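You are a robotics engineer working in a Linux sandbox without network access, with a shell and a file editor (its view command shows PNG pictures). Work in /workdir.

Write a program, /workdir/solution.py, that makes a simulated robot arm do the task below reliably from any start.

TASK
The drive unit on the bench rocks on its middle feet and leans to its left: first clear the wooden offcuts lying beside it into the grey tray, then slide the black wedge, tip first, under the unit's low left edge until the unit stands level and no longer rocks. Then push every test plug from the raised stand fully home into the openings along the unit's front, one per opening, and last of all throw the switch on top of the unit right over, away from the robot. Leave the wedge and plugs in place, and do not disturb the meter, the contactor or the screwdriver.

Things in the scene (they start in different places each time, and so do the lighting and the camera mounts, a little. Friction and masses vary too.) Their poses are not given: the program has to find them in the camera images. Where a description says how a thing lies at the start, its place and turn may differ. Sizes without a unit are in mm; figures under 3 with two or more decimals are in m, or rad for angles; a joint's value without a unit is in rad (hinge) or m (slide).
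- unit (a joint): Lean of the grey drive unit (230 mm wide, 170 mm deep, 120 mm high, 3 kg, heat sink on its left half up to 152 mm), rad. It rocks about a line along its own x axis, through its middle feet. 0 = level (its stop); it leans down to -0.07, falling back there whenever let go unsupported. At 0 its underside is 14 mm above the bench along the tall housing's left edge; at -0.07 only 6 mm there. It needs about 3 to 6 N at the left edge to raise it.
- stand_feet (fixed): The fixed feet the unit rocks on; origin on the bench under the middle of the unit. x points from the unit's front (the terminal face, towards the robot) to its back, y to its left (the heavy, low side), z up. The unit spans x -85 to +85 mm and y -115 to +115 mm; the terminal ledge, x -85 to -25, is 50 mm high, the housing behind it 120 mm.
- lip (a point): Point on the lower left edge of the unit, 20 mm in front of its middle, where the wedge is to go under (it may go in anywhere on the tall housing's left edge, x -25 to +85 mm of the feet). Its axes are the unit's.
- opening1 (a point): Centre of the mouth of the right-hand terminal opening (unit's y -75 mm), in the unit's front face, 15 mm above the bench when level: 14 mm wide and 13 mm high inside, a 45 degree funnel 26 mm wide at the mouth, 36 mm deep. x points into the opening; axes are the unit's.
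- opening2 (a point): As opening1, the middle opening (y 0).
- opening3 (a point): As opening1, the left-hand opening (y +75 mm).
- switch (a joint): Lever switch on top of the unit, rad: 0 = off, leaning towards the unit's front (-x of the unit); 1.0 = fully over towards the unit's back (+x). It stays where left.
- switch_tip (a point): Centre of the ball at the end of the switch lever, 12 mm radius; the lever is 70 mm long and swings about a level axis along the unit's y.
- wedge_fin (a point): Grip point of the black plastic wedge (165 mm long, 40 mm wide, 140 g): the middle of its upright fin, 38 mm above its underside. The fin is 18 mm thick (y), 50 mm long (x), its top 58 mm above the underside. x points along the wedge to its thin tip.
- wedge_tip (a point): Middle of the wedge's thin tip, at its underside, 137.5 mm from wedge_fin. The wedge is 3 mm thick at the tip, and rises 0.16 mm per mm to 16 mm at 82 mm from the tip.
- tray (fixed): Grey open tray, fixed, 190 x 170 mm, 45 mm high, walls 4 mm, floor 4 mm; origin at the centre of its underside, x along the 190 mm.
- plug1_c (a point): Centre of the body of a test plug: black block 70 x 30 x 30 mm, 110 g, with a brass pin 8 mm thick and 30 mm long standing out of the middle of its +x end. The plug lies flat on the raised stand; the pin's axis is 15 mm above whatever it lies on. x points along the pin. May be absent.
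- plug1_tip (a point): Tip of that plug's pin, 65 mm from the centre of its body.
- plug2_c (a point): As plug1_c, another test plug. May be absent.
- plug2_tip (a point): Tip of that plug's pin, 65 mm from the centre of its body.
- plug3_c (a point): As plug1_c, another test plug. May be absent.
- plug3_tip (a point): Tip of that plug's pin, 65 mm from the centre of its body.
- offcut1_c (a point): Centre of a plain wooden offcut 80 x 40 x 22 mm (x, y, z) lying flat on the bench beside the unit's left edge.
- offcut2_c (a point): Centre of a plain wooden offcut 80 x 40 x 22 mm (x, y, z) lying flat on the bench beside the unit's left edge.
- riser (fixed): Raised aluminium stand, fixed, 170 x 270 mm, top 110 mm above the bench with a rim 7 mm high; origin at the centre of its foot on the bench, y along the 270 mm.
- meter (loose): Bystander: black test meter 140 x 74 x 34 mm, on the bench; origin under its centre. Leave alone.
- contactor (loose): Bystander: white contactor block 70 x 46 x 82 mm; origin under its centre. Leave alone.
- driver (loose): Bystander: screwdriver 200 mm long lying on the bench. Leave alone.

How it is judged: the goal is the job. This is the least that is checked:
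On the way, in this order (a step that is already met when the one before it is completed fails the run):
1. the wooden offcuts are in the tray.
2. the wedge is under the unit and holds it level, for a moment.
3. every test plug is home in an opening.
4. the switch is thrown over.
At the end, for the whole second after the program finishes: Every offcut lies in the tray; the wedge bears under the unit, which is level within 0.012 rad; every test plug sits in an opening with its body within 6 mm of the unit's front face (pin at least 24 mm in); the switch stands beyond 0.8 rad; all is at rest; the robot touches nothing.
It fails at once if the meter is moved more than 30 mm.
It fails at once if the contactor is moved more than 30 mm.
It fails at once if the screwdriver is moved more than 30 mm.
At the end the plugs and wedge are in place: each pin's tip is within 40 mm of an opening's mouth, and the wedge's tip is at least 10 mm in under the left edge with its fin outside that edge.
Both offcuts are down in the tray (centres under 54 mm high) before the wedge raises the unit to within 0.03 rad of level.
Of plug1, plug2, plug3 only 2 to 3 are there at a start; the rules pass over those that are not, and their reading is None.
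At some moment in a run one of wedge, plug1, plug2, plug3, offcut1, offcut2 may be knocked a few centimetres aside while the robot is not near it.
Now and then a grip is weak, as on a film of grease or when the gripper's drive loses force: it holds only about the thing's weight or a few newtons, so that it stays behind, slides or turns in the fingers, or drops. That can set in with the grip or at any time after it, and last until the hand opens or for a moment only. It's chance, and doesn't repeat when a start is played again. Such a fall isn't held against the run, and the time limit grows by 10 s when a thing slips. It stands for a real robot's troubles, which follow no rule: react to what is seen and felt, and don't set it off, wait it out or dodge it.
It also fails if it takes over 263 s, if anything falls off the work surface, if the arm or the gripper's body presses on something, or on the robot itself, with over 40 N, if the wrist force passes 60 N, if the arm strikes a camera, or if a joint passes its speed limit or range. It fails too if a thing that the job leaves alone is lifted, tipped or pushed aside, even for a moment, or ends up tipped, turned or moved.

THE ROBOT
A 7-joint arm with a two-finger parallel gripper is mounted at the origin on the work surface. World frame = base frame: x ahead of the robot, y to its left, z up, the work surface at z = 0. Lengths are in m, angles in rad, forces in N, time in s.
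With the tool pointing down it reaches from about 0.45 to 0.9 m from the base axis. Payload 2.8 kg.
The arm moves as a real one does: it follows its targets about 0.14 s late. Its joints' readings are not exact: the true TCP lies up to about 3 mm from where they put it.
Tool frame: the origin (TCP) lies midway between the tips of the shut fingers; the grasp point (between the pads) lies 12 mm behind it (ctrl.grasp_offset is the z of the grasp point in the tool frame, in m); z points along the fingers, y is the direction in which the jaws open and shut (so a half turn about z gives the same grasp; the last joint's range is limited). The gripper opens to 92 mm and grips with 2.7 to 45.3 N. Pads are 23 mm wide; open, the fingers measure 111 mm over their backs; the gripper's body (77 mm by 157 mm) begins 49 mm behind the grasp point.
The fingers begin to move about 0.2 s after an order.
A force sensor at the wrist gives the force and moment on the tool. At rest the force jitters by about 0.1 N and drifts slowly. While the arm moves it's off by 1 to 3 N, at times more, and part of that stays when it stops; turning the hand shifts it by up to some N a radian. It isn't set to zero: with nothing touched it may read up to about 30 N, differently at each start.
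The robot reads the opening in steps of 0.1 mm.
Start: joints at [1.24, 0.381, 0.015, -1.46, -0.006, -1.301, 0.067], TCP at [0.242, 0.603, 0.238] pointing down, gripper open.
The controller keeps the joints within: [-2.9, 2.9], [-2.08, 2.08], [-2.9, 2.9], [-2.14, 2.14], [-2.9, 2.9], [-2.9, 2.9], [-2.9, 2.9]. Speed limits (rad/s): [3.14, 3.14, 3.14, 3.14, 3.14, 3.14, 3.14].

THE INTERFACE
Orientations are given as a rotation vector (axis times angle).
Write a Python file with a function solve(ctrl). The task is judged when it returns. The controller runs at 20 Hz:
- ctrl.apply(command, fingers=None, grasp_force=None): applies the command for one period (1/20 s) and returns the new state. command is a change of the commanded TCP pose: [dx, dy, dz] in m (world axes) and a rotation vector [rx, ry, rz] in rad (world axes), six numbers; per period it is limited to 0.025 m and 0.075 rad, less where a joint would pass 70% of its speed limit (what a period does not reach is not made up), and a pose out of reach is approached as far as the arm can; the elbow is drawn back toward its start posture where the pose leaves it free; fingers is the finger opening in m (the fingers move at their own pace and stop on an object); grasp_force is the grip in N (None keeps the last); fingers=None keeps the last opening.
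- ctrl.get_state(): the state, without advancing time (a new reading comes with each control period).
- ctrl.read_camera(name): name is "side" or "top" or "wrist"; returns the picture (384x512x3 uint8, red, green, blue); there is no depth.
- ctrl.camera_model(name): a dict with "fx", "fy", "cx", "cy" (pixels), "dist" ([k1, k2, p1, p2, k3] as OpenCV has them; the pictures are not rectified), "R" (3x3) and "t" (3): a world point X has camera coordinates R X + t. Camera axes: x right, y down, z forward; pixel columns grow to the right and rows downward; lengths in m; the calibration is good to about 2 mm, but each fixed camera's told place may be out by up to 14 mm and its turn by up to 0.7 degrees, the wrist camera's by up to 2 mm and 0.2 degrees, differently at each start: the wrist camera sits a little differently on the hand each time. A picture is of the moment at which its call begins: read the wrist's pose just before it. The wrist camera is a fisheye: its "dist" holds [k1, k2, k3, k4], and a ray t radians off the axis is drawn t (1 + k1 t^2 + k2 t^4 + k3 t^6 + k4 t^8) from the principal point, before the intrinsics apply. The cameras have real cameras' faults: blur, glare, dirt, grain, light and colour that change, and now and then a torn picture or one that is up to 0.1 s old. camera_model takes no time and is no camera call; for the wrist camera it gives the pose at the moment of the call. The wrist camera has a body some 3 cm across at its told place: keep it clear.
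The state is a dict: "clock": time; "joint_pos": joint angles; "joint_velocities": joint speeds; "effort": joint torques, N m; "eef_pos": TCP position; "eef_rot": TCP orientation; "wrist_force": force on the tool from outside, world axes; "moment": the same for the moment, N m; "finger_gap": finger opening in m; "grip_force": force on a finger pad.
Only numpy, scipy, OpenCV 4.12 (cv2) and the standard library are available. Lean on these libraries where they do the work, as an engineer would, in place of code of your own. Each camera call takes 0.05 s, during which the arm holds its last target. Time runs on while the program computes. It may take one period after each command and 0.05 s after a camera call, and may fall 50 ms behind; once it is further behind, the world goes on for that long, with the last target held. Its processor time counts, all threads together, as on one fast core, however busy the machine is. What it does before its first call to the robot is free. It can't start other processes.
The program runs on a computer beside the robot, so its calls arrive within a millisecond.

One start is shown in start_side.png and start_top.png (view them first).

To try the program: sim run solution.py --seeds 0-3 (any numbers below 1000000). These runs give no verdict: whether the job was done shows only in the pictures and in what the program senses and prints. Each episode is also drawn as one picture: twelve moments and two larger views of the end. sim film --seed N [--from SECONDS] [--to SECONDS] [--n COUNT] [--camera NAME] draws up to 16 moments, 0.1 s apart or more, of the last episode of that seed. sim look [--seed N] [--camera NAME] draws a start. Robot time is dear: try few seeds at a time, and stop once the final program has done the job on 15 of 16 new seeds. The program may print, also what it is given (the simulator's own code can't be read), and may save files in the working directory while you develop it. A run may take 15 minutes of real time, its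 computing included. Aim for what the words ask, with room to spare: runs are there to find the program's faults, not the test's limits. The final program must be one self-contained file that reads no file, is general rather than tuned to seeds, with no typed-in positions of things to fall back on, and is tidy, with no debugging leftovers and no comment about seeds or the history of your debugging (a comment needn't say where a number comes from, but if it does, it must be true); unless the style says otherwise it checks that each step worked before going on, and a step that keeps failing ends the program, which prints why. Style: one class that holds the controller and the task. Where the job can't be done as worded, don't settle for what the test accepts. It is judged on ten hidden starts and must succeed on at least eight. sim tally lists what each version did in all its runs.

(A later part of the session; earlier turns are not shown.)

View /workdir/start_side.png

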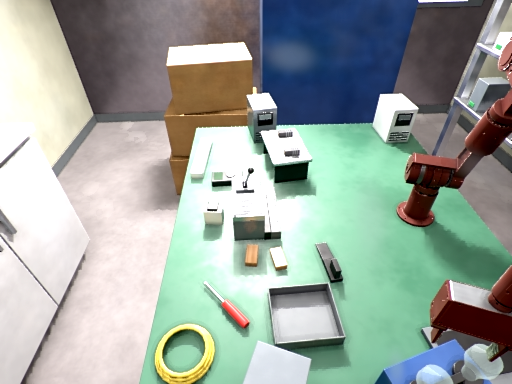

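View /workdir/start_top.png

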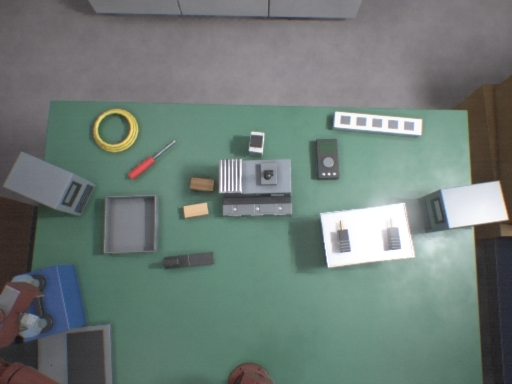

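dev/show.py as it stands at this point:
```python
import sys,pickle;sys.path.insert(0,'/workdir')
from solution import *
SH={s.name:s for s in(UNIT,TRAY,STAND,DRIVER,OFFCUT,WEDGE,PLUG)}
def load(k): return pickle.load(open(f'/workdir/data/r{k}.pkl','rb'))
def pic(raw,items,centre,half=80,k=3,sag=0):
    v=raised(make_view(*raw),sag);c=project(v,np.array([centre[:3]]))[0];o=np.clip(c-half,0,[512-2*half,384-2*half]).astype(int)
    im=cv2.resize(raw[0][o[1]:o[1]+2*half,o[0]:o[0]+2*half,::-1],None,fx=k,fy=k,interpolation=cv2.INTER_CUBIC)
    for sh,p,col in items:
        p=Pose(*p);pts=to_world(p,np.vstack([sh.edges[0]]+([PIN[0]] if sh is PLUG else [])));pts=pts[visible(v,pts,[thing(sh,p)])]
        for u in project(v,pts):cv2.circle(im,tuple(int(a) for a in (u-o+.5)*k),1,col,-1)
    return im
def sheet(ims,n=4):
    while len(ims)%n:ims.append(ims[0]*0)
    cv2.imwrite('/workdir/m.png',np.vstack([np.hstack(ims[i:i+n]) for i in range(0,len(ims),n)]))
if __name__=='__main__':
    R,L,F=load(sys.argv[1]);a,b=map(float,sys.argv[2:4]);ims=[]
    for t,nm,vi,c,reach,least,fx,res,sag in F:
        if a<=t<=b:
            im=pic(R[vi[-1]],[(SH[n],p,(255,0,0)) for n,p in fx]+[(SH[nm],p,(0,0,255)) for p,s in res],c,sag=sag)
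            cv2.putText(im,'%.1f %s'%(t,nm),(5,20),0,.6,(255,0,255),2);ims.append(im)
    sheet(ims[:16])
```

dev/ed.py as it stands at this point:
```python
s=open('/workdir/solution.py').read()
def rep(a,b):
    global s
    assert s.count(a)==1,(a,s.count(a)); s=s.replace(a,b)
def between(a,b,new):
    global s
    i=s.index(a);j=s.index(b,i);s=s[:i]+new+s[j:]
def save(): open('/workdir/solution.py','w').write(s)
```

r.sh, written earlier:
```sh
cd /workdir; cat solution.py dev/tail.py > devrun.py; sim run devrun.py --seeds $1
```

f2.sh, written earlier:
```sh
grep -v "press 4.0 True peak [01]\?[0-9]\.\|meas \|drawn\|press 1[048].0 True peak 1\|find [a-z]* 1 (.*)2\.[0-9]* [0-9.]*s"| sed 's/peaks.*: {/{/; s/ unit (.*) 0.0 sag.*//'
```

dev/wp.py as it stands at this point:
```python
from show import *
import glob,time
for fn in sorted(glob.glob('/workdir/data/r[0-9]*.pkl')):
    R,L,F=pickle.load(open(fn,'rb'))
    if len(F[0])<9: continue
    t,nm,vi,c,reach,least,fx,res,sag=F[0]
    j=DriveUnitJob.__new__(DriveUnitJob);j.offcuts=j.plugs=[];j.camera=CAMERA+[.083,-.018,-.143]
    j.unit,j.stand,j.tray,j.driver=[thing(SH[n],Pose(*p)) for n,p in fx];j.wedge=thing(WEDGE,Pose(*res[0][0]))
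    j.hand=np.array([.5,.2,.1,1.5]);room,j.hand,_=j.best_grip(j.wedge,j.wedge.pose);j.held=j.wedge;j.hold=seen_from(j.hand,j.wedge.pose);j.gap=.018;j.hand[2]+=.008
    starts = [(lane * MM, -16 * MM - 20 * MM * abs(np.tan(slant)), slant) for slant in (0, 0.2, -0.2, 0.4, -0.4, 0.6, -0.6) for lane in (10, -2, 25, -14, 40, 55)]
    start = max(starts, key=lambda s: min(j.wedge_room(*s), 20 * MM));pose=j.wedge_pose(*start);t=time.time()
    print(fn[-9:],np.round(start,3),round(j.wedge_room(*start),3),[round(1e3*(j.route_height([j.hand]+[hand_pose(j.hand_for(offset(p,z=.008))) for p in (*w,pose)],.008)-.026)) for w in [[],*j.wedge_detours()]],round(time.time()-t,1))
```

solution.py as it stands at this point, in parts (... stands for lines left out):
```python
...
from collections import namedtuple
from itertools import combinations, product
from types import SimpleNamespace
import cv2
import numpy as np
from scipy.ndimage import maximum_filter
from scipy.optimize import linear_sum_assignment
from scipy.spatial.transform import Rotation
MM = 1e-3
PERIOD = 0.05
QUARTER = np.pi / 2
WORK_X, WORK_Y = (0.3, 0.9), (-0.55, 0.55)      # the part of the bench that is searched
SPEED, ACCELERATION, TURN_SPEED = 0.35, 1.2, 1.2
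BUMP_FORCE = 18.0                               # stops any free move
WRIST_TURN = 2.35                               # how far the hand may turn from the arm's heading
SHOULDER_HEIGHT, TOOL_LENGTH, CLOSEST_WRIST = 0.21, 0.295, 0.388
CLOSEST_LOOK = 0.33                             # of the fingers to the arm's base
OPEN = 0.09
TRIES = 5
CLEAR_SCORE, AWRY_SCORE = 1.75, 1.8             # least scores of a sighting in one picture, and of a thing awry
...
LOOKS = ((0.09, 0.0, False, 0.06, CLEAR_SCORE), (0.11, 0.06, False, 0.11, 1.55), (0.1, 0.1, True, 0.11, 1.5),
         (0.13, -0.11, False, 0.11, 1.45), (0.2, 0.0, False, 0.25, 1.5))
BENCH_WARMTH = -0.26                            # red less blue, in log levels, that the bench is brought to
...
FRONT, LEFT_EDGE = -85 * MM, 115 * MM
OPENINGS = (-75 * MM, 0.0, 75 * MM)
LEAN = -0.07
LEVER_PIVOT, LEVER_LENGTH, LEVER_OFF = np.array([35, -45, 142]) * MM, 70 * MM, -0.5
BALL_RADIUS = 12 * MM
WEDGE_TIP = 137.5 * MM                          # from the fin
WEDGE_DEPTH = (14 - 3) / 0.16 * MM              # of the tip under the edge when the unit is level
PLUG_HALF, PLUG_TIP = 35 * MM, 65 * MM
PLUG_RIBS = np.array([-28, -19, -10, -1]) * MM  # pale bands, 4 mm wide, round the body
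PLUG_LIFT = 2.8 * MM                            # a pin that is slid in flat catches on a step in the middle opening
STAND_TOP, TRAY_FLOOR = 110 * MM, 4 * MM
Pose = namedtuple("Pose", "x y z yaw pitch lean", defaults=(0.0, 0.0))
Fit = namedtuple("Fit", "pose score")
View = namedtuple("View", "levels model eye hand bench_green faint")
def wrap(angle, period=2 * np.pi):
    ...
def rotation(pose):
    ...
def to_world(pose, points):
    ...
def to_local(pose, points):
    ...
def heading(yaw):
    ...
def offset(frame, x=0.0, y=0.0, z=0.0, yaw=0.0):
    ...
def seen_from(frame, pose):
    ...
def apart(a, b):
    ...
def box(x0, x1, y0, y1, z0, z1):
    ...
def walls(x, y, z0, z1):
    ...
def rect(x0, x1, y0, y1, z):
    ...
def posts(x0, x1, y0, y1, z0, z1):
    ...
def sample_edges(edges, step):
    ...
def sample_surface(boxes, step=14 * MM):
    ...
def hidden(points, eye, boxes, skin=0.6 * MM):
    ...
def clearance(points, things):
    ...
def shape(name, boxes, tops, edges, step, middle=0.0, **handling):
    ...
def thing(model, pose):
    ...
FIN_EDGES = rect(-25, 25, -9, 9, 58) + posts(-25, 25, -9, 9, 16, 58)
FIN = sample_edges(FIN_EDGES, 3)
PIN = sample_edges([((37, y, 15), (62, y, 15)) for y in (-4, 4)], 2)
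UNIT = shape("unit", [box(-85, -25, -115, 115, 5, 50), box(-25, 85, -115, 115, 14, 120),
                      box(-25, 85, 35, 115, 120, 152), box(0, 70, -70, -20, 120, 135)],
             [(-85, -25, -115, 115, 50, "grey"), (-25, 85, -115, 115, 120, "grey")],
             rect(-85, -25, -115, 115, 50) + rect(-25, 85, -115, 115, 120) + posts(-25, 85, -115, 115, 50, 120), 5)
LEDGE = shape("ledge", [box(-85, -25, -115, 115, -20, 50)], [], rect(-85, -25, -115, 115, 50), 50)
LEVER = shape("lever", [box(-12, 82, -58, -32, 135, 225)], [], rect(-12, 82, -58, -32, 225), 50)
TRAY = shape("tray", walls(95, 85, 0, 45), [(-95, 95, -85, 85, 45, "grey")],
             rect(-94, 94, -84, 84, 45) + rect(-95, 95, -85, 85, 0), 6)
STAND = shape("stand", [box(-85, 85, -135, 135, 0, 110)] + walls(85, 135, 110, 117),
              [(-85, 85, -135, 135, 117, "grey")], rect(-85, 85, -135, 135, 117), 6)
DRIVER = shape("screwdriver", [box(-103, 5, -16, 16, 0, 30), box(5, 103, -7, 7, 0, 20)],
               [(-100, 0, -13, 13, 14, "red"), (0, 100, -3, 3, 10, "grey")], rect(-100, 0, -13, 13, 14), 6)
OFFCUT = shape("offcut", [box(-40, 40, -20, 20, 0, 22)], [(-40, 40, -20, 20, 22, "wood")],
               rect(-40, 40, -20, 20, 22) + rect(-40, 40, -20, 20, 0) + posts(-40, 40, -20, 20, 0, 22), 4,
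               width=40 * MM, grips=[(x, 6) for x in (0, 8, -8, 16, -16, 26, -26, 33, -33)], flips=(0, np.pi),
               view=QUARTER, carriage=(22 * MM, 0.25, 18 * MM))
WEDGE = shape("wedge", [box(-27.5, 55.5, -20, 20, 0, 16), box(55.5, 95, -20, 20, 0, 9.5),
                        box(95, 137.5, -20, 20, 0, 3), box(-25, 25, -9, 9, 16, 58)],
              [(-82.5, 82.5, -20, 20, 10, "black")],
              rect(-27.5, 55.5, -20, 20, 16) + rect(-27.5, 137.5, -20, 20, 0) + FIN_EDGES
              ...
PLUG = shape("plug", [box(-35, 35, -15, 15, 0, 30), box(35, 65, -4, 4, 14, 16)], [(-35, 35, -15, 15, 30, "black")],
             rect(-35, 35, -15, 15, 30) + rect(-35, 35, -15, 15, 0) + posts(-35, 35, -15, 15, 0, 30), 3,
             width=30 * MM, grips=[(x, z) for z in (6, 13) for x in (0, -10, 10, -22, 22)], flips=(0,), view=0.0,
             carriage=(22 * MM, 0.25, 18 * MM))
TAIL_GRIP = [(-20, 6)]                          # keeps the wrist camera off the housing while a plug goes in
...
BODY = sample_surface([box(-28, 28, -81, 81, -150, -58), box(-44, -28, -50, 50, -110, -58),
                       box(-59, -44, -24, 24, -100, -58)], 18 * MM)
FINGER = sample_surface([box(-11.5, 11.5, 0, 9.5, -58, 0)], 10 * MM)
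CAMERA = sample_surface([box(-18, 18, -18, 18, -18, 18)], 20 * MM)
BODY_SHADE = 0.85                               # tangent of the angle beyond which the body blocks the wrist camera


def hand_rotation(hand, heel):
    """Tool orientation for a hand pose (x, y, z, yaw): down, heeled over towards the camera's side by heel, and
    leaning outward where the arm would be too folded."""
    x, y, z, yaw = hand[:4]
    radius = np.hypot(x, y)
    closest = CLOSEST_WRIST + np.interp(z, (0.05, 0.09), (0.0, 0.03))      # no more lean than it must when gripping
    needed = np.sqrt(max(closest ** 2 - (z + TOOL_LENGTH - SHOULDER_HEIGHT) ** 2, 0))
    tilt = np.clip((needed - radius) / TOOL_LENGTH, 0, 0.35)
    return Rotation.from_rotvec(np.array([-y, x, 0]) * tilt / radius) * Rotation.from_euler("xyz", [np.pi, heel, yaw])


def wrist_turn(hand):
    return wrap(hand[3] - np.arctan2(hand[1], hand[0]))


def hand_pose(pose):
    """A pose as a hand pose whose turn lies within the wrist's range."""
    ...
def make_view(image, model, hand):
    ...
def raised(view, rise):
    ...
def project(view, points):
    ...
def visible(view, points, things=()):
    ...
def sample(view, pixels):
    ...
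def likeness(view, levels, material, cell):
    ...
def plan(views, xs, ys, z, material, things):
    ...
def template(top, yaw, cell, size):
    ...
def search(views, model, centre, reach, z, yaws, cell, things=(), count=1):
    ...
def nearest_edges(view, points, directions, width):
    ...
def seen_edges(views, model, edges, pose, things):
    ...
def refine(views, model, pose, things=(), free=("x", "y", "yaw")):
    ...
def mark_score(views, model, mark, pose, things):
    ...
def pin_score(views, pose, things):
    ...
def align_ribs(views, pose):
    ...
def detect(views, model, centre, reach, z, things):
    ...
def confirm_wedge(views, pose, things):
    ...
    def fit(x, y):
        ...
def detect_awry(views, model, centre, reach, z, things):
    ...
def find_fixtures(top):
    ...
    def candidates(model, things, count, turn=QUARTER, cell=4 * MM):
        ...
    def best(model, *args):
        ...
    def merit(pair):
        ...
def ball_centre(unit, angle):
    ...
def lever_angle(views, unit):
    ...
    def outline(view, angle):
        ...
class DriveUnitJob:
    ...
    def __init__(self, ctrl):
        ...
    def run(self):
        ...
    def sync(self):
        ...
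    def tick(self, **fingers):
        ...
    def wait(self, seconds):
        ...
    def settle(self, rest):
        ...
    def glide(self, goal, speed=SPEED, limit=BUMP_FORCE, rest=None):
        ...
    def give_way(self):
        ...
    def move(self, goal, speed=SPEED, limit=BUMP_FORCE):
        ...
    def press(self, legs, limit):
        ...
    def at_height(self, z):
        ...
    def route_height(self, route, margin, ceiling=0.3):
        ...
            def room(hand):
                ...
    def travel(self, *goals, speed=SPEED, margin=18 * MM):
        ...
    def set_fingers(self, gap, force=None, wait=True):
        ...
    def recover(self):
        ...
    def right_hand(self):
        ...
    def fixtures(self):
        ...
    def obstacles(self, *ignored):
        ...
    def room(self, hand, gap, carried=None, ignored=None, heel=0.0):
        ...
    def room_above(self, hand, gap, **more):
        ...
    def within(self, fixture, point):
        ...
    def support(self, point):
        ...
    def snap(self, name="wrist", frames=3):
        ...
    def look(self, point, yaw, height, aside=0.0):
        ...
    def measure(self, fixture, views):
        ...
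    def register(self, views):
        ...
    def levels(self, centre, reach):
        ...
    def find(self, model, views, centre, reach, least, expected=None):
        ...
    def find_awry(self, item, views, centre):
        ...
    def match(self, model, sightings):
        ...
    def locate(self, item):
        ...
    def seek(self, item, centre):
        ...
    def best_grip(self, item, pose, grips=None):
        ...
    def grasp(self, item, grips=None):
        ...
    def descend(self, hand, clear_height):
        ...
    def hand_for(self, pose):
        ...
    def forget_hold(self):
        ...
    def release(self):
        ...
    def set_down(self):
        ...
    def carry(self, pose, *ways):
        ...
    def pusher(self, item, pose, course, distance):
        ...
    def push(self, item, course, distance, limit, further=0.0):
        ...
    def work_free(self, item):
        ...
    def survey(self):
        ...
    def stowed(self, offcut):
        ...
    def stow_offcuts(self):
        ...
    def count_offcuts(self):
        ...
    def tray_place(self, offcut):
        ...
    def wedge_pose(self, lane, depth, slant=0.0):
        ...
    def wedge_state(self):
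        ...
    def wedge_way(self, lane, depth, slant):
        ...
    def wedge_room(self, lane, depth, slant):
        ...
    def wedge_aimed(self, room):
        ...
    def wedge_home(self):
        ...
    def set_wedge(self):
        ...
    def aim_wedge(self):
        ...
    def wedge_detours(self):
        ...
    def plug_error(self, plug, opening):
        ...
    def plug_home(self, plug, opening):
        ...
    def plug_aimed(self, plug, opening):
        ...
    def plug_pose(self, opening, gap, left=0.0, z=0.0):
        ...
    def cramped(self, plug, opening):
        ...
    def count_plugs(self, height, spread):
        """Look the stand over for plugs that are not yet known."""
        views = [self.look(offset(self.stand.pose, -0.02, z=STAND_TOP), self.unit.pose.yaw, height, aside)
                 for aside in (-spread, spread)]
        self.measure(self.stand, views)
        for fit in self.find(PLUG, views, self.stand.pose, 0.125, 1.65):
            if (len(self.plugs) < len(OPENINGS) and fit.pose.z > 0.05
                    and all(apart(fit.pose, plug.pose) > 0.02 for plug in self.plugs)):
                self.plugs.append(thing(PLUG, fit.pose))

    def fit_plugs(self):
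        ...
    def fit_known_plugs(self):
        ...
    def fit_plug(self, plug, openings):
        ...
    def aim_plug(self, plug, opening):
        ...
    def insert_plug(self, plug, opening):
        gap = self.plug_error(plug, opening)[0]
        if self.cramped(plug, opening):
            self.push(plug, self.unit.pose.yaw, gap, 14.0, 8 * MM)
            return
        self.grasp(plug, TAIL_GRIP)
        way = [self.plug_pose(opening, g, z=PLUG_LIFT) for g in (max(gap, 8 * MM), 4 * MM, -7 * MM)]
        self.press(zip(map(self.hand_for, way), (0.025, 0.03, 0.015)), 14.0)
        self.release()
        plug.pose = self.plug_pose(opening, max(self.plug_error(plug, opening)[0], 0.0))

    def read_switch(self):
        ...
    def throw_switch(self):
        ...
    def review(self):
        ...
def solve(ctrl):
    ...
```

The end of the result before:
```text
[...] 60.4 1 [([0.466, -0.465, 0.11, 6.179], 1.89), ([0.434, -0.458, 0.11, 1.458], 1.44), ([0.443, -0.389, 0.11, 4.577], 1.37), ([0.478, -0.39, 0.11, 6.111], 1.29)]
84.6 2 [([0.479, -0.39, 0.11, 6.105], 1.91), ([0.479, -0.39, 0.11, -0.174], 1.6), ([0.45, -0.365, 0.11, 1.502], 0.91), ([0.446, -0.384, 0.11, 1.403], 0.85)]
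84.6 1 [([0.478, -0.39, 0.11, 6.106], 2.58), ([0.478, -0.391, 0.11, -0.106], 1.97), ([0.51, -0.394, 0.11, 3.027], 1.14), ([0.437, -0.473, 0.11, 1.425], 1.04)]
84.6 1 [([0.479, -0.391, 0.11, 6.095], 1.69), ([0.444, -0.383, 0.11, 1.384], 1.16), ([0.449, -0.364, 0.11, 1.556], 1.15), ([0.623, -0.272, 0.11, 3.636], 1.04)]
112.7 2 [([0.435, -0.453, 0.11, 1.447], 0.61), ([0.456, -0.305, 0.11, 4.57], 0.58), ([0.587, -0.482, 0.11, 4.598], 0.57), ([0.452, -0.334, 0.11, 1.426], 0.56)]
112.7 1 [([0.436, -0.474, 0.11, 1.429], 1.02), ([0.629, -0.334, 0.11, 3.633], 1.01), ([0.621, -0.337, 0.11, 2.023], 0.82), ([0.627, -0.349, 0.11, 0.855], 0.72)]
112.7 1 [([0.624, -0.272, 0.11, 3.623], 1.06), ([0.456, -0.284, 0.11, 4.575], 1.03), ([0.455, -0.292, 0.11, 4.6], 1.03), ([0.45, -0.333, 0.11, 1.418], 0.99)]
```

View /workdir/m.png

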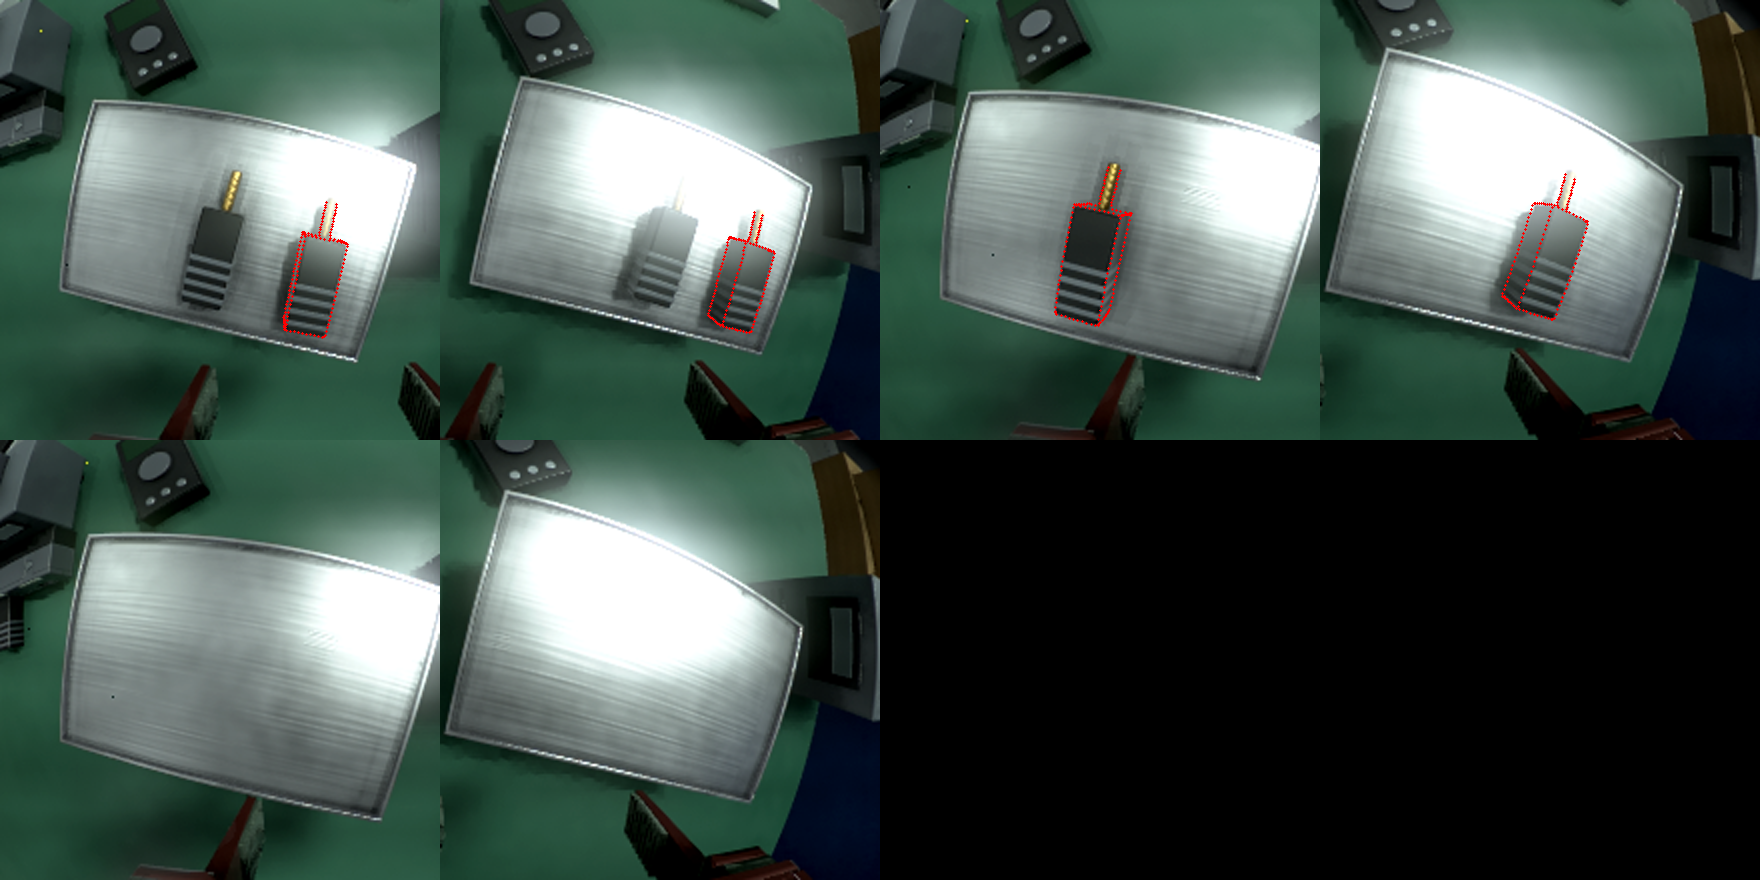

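```bash
cd /workdir/dev && cat > pl2.py <<'E'
from show import *
import glob
from multiprocessing import Pool
cv2.setNumThreads(1)
def one(fn):
    R,L,F=pickle.load(open(fn,'rb'));out=[]
    if not F or len(F[0])<9: return out
    j=DriveUnitJob.__new__(DriveUnitJob);j.wedge=None
    for t,nm,vi,c,reach,least,fx,res,sag in F:
        if nm!='plug' or reach!=.125: continue
        j.unit,j.stand,j.tray,j.driver=[thing(SH[n],Pose(*p)) for n,p in fx]
        for i in vi:
            r=j.find(PLUG,[raised(make_view(R[i][0].astype(float),*R[i][1:]),sag)],Pose(*c),reach,0.)
            out+=[(f.score,any(apart(f.pose,p)<.008 for p,s in res),fn[-9:-4],round(t)) for f in r if f.pose.z>.05]
    return out
if __name__=='__main__':
    A=sum(Pool(4).map(one,glob.glob('/workdir/data/r[0-9]*.pkl')),[])
    print('true',['%.2f'%a[0] for a in sorted(A) if a[1]][:12]);print('false',['%.2f %s %d'%(a[0],*a[2:]) for a in sorted(A)[::-1] if not a[1]][:8])
E
python3 pl2.py; python3 - <<'E'
from ed import *
between('''def hand_rotation(''','''def wrist_turn(''','''def outward_tilt(hand):
    """How far the hand must lean outward at a pose lest the arm be too folded."""
    closest = CLOSEST_WRIST + np.interp(hand[2], (0.05, 0.09), (0.0, 0.03))     # no more than it must when gripping
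    needed = np.sqrt(max(closest ** 2 - (hand[2] + TOOL_LENGTH - SHOULDER_HEIGHT) ** 2, 0))
    return np.clip((needed - np.hypot(*hand[:2])) / TOOL_LENGTH, 0, 0.35)


def hand_rotation(hand, heel):
    """Tool orientation for a hand pose (x, y, z, yaw): down, tilted outward, and heeled towards the camera's side."""
    x, y, _, yaw = hand[:4]
    tilt = Rotation.from_rotvec(np.array([-y, x, 0]) * outward_tilt(hand) / np.hypot(x, y))
    return tilt * Rotation.from_euler("xyz", [np.pi, heel, yaw])


''')
rep('''        way = [self.plug_pose(opening, g, z=PLUG_LIFT) for g''','''        # A tilted hand comes upright as it advances, which lifts the pin by itself.
        lift = max(PLUG_LIFT - outward_tilt(self.hand) * (PLUG_TIP + self.hold.x), 0.8 * MM)
        way = [self.plug_pose(opening, g, z=lift) for g''')
rep('''        for fit in self.find(PLUG, views, self.stand.pose, 0.125, 1.65):
            if (len(self.plugs) < len(OPENINGS) and fit.pose.z > 0.05
                    and all(apart(fit.pose, plug.pose) > 0.02 for plug in self.plugs)):
                self.plugs.append(thing(PLUG, fit.pose))
''','''        for group, least in ((views, 1.65), (views[:1], 1.9), (views[1:], 1.9)):      # glare may spoil one picture
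            for fit in self.find(PLUG, group, self.stand.pose, 0.125, least):
                if (len(self.plugs) < len(OPENINGS) and fit.pose.z > 0.05
                        and all(apart(fit.pose, plug.pose) > 0.025 for plug in self.plugs)):
                    self.plugs.append(thing(PLUG, fit.pose))
''')
save()
E
cd ..; awk 'length>120' solution.py; sh r.sh 401,402 | sh f2.sh | grep -v "find [a-z]* [0-9] .*[2]\.[0-9][0-9] "
```

```text
true ['1.69', '1.73', '1.89', '1.89', '1.92', '1.94', '1.94', '1.95', '2.06', '2.07', '2.10', '2.10']
false ['2.50 41634 58', '2.22 32663 60', '1.44 17337 69', '1.39 17337 139', '1.37 32663 60', '1.31 78296 56', '1.30 41634 82', '1.22 24864 60']
seed 401: ran (125.01 s, 10.86 s of it while the program computed)
  {'wrist_N': 18.61, 'joint_speed': 0.35}
  printed:
     36.7  wedge [-0.2343 -0.0535 -0.0363]
     46.4  wedge [ 0.0126 -0.0168  0.0094]
     55.8  wedge [0.0136 0.0663 0.0221]
     60.3 find plug 2 (465.5 -464.6 110 6.182)1.91 (478.4 -389.4 110 6.115)1.67 0.7s
     60.3 find plug 1 (465.6 -465.5 110 6.179)1.91 0.5s
     63.3 find plug 1 (478.7 -389.6 110 6.109)1.73 0.3s
     73.5  plug err [ 0.0386 -0.0018  0.0141]
     80.5  plug err [ 0.0005 -0.0007 -0.0136]
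     83.7 find plug 1 (465.2 -464.0 110 6.188)1.82 0.3s
     94.0  plug err [ 0.0378 -0.0016 -0.0018]
    100.8  plug err [ 0.0022 -0.0004 -0.0195]
    104.9 find plug 2  0.7s
    104.9 find plug 1  0.5s
    104.9 find plug 1  0.5s
    113.9 switch 0.9800000000000003
    119.3 find wedge 1 (671.6 147.6 0 4.835)1.88 0.2s
    119.3  wedge [0.0122 0.0685 0.0309]
    122.2  plug err [ 0.002  -0.0004 -0.0221]
    123.4  plug err [ 0.0005  0.0001 -0.0027]
    Job done after 123 s.
    key 32663
seed 402: ran (141.27 s, 9.72 s of it while the program computed)
  {'wrist_N': 18.2, 'joint_speed': 0.44}
  printed:
     35.2  wedge [-0.1587 -0.059   0.0008]
     44.0  wedge [ 0.0125 -0.0165  0.0026]
     53.2 find wedge 1 (568.3 144.0 0 4.670)1.98 0.2s
     53.2  wedge [ 0.0132  0.0669 -0.0001]
     71.3  plug err [ 0.0384 -0.0037  0.0024]
     78.6  plug err [ 0.0006 -0.0012  0.01  ]
     92.3  plug err [ 0.0388  0.0002 -0.0005]
     99.5  plug err [ 0.0016 -0.0003  0.0129]
    111.1 press 4.0 True peak 20.8
    113.1  plug err [ 0.0385 -0.0013  0.0004]
    120.5  plug err [ 0.001  -0.0015  0.0015]
    128.2 switch 1.0000000000000002
    133.5  wedge [0.0119 0.0712 0.0054]
    136.8  plug err [ 0.0002 -0.001   0.0068]
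    138.2  plug err [ 0.0017 -0.0003  0.0104]
    139.7  plug err [ 0.0009 -0.0022 -0.006 ]
    Job done after 140 s.
    key 27809
2 run
```

```bash
cd /workdir && md5sum solution.py; sim run solution.py --seeds 500-503 | grep -v drawn
```

```text
7b72a551a96ca36178ad83782e0722be  solution.py
seed 500: ran (124.57 s, 11.38 s of it while the program computed)
  peaks (forces smoothed over 0.04 s; joint_speed as a share of its limit): {'wrist_N': 18.49, 'joint_speed': 0.39}
  printed:
    Job done after 123 s.
seed 501: ran (122.82 s, 11.03 s of it while the program computed)
  peaks (forces smoothed over 0.04 s; joint_speed as a share of its limit): {'wrist_N': 18.83, 'joint_speed': 0.39}
  printed:
    Job done after 121 s.
seed 502: ran (149.85 s, 10.3 s of it while the program computed)
  peaks (forces smoothed over 0.04 s; joint_speed as a share of its limit): {'wrist_N': 18.1, 'joint_speed': 0.52}
  printed:
    Job done after 148 s.
seed 503: ran (141.77 s, 9.67 s of it while the program computed)
  peaks (forces smoothed over 0.04 s; joint_speed as a share of its limit): {'wrist_N': 19.54, 'joint_speed': 0.48}
  printed:
    Job done after 140 s.
4 run
```

```bash
cd /workdir && sim run solution.py --seeds 504-507 | grep -v drawn
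```

```text
seed 504: ran (125.78 s, 11.13 s of it while the program computed)
  peaks (forces smoothed over 0.04 s; joint_speed as a share of its limit): {'wrist_N': 18.61, 'joint_speed': 0.43}
  printed:
    Job done after 124 s.
seed 505: ran (140.74 s, 9.79 s of it while the program computed)
  peaks (forces smoothed over 0.04 s; joint_speed as a share of its limit): {'wrist_N': 18.4, 'joint_speed': 0.47}
  printed:
    Job done after 139 s.
seed 506: ran (211.98 s, 29.13 s of it while the program computed)
  peaks (forces smoothed over 0.04 s; joint_speed as a share of its limit): {'wrist_N': 18.49, 'joint_speed': 0.47}
  printed:
    Job done after 210 s.
seed 507: ran (141.25 s, 10.05 s of it while the program computed)
  peaks (forces smoothed over 0.04 s; joint_speed as a share of its limit): {'wrist_N': 18.55, 'joint_speed': 0.52}
  printed:
    Job done after 140 s.
4 run
```

```bash
cd /workdir && cp pics/$(ls -t pics | grep _506 | head -1) p506.png; sim run solution.py --seeds 508-511 | grep -v drawn
```

View /workdir/p506.png

```text
seed 508: ran (123.12 s, 10.93 s of it while the program computed)
  peaks (forces smoothed over 0.04 s; joint_speed as a share of its limit): {'wrist_N': 19.23, 'joint_speed': 0.41}
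  printed:
    Job done after 122 s.
seed 509: ran (136.57 s, 11.27 s of it while the program computed)
  peaks (forces smoothed over 0.04 s; joint_speed as a share of its limit): {'wrist_N': 18.52, 'joint_speed': 0.51}
  printed:
    102 s, fit_plugs: the plug stands 38 mm off the unit
    Job done after 135 s.
seed 510: ran (165.03 s, 10.83 s of it while the program computed)
  peaks (forces smoothed over 0.04 s; joint_speed as a share of its limit): {'wrist_N': 18.5, 'joint_speed': 0.41}
  printed:
    103 s, fit_plugs: the plug stands 6 mm off the unit
    135 s, fit_plugs: the plug stands 36 mm off the unit
    Job done after 163 s.
seed 511: ran (139.43 s, 10.13 s of it while the program computed)
  peaks (forces smoothed over 0.04 s; joint_speed as a share of its limit): {'wrist_N': 18.8, 'joint_speed': 0.42}
  printed:
    Job done after 138 s.
4 run
```

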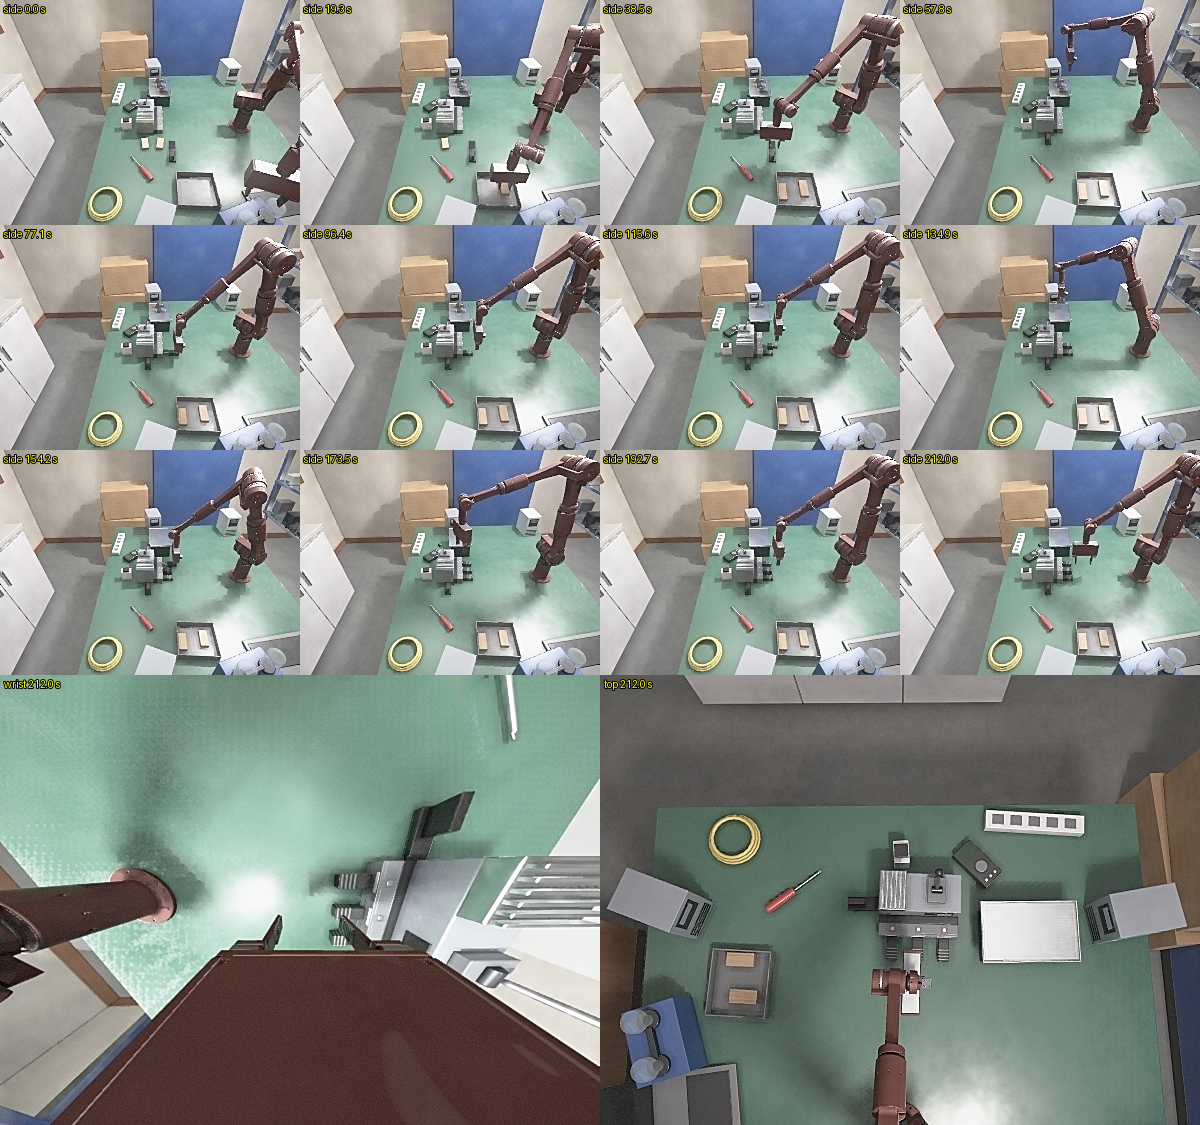

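```bash
cd /workdir && sim run solution.py --seeds 512-515 | grep -v drawn; md5sum solution.py; sim tally | tail -2; python3 - <<'E'
import cv2,glob,os,numpy as np
for name,seeds in (('e1',range(500,508)),('e2',range(508,516))):
    ims=[]
    for s in seeds:
        f=max(glob.glob(f'pics/film_*_{s}.png'),key=os.path.getmtime);im=cv2.imread(f)
        w=im[755:975,100:440]; t=im[820:1040,690:1110]
        x=cv2.resize(np.hstack([w,t]),None,fx=1.3,fy=1.3,interpolation=cv2.INTER_CUBIC);cv2.putText(x,str(s),(5,25),0,.9,(255,0,255),2);ims.append(x)
    cv2.imwrite(name+'.png',np.vstack([np.hstack(ims[i:i+2]) for i in range(0,8,2)]))
E
```

View /workdir/e1.png

View /workdir/e2.png

```text
seed 512: ran (131.87 s, 11.37 s of it while the program computed)
  peaks (forces smoothed over 0.04 s; joint_speed as a share of its limit): {'wrist_N': 18.63, 'joint_speed': 0.55}
  printed:
    17 s, stow_offcuts: the offcut slipped out of the fingers
    Job done after 130 s.
seed 513: ran (153.62 s, 10.12 s of it while the program computed)
  peaks (forces smoothed over 0.04 s; joint_speed as a share of its limit): {'wrist_N': 18.48, 'joint_speed': 0.47}
  printed:
    Job done after 152 s.
seed 514: ran (146.06 s, 10.21 s of it while the program computed)
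  peaks (forces smoothed over 0.04 s; joint_speed as a share of its limit): {'wrist_N': 18.74, 'joint_speed': 0.55}
  printed:
    27 s, stow_offcuts: the offcut slipped out of the fingers
    Job done after 144 s.
seed 515: ran (124.01 s, 10.91 s of it while the program computed)
  peaks (forces smoothed over 0.04 s; joint_speed as a share of its limit): {'wrist_N': 18.55, 'joint_speed': 0.48}
  printed:
    Job done after 122 s.
4 run
7b72a551a96ca36178ad83782e0722be  solution.py
version 34, devrun.py: 2 runs, on seeds 401-402; peak wrist force 19 N, highest fall 0 mm, largest shift of a thing to be left alone 0 mm
version 35, solution.py as it stands: 16 runs, on seeds 500-515; peak wrist force 20 N, highest fall 0 mm, largest shift of a thing to be left alone 0 mm
```

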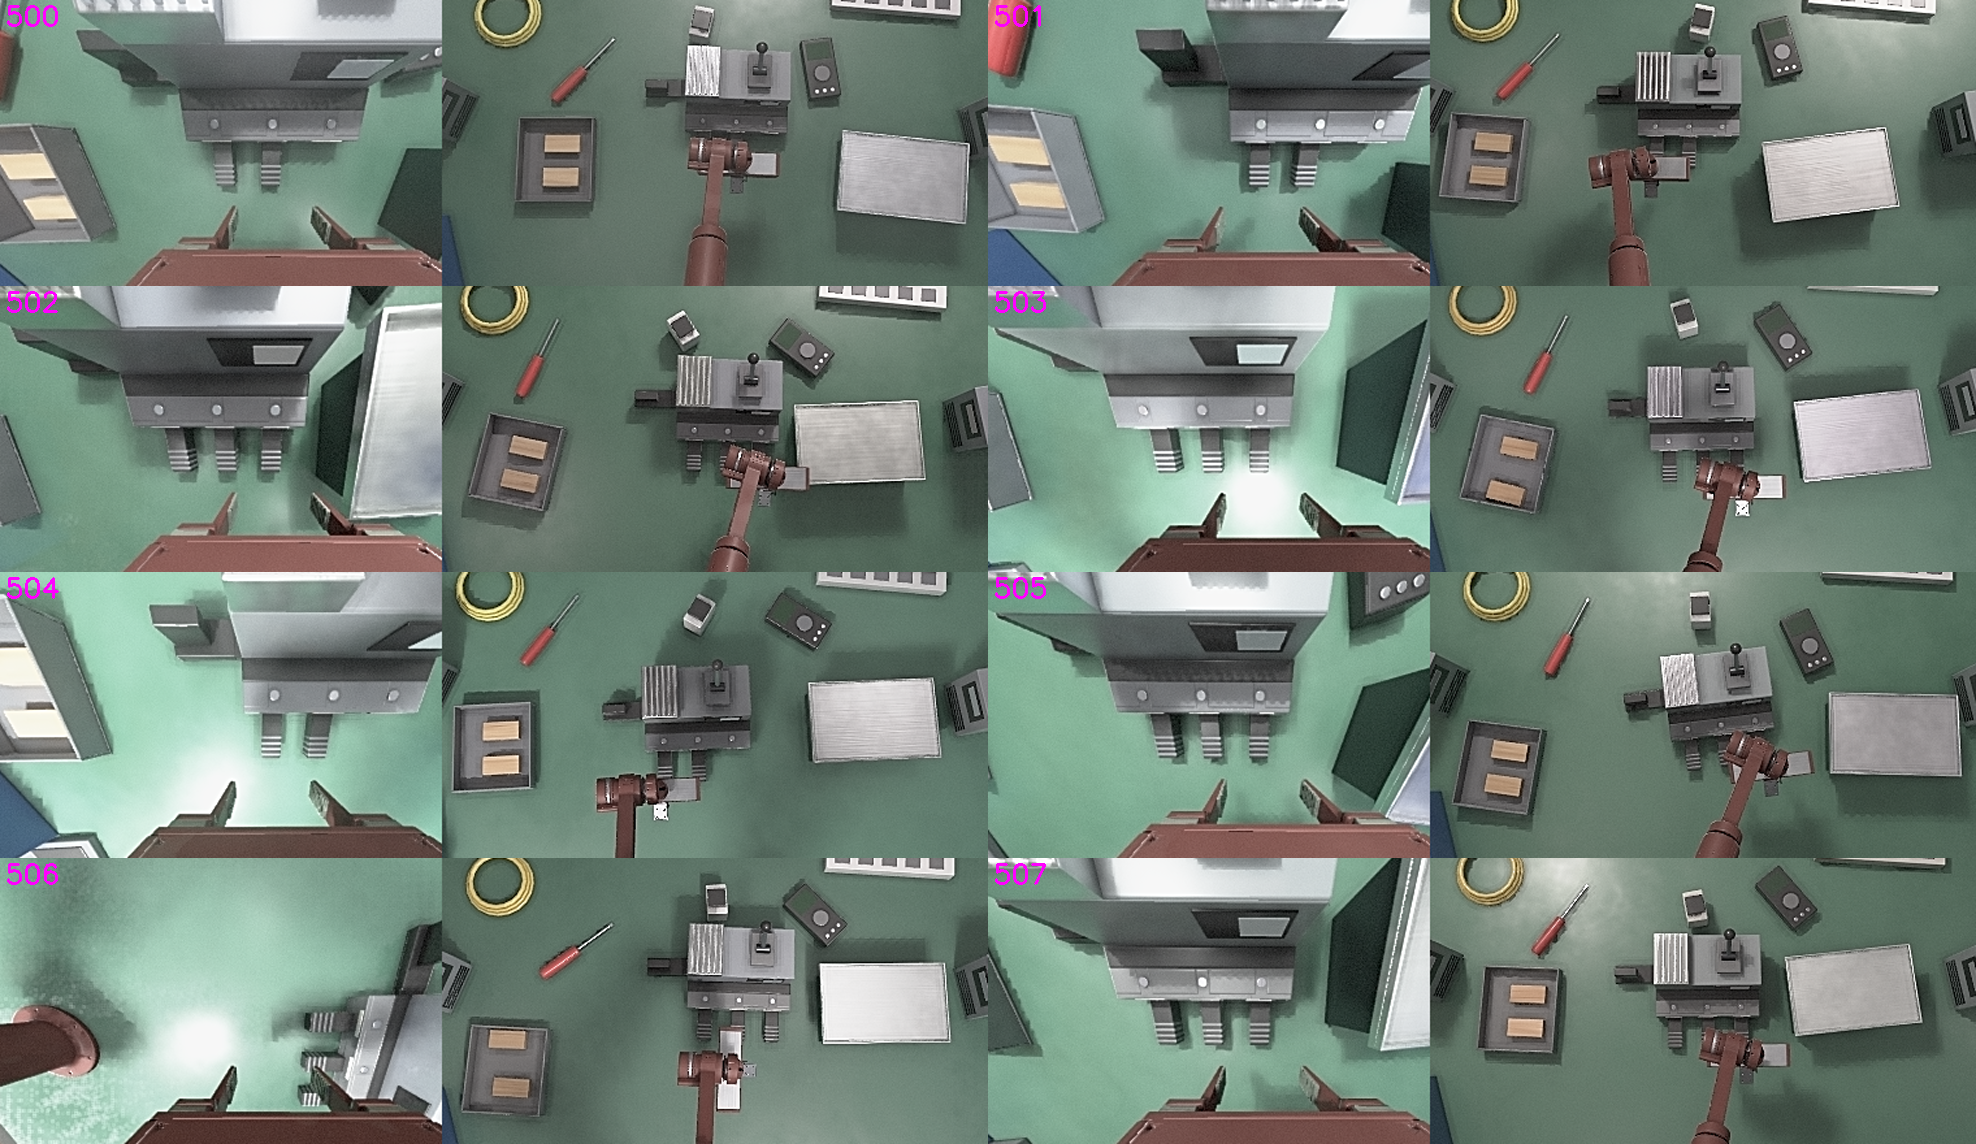

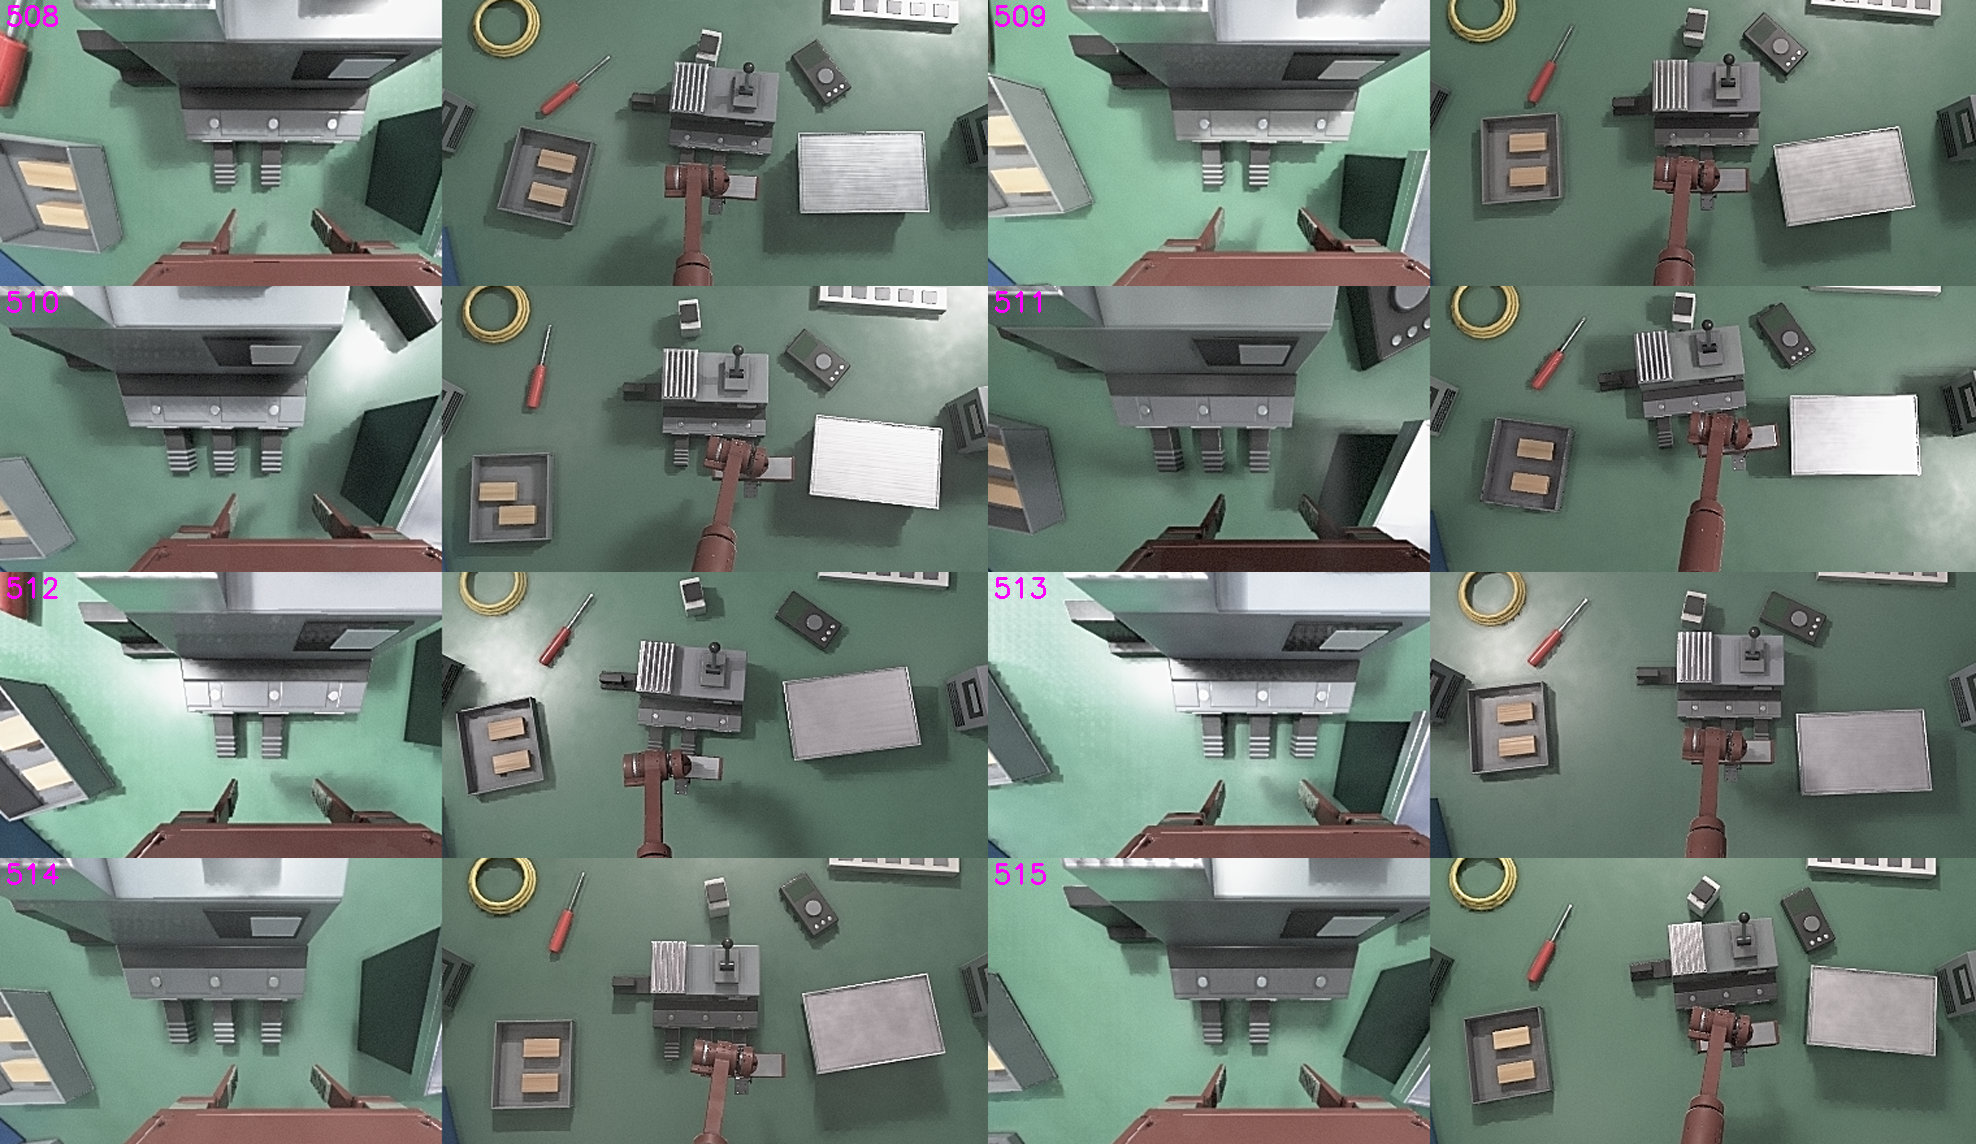

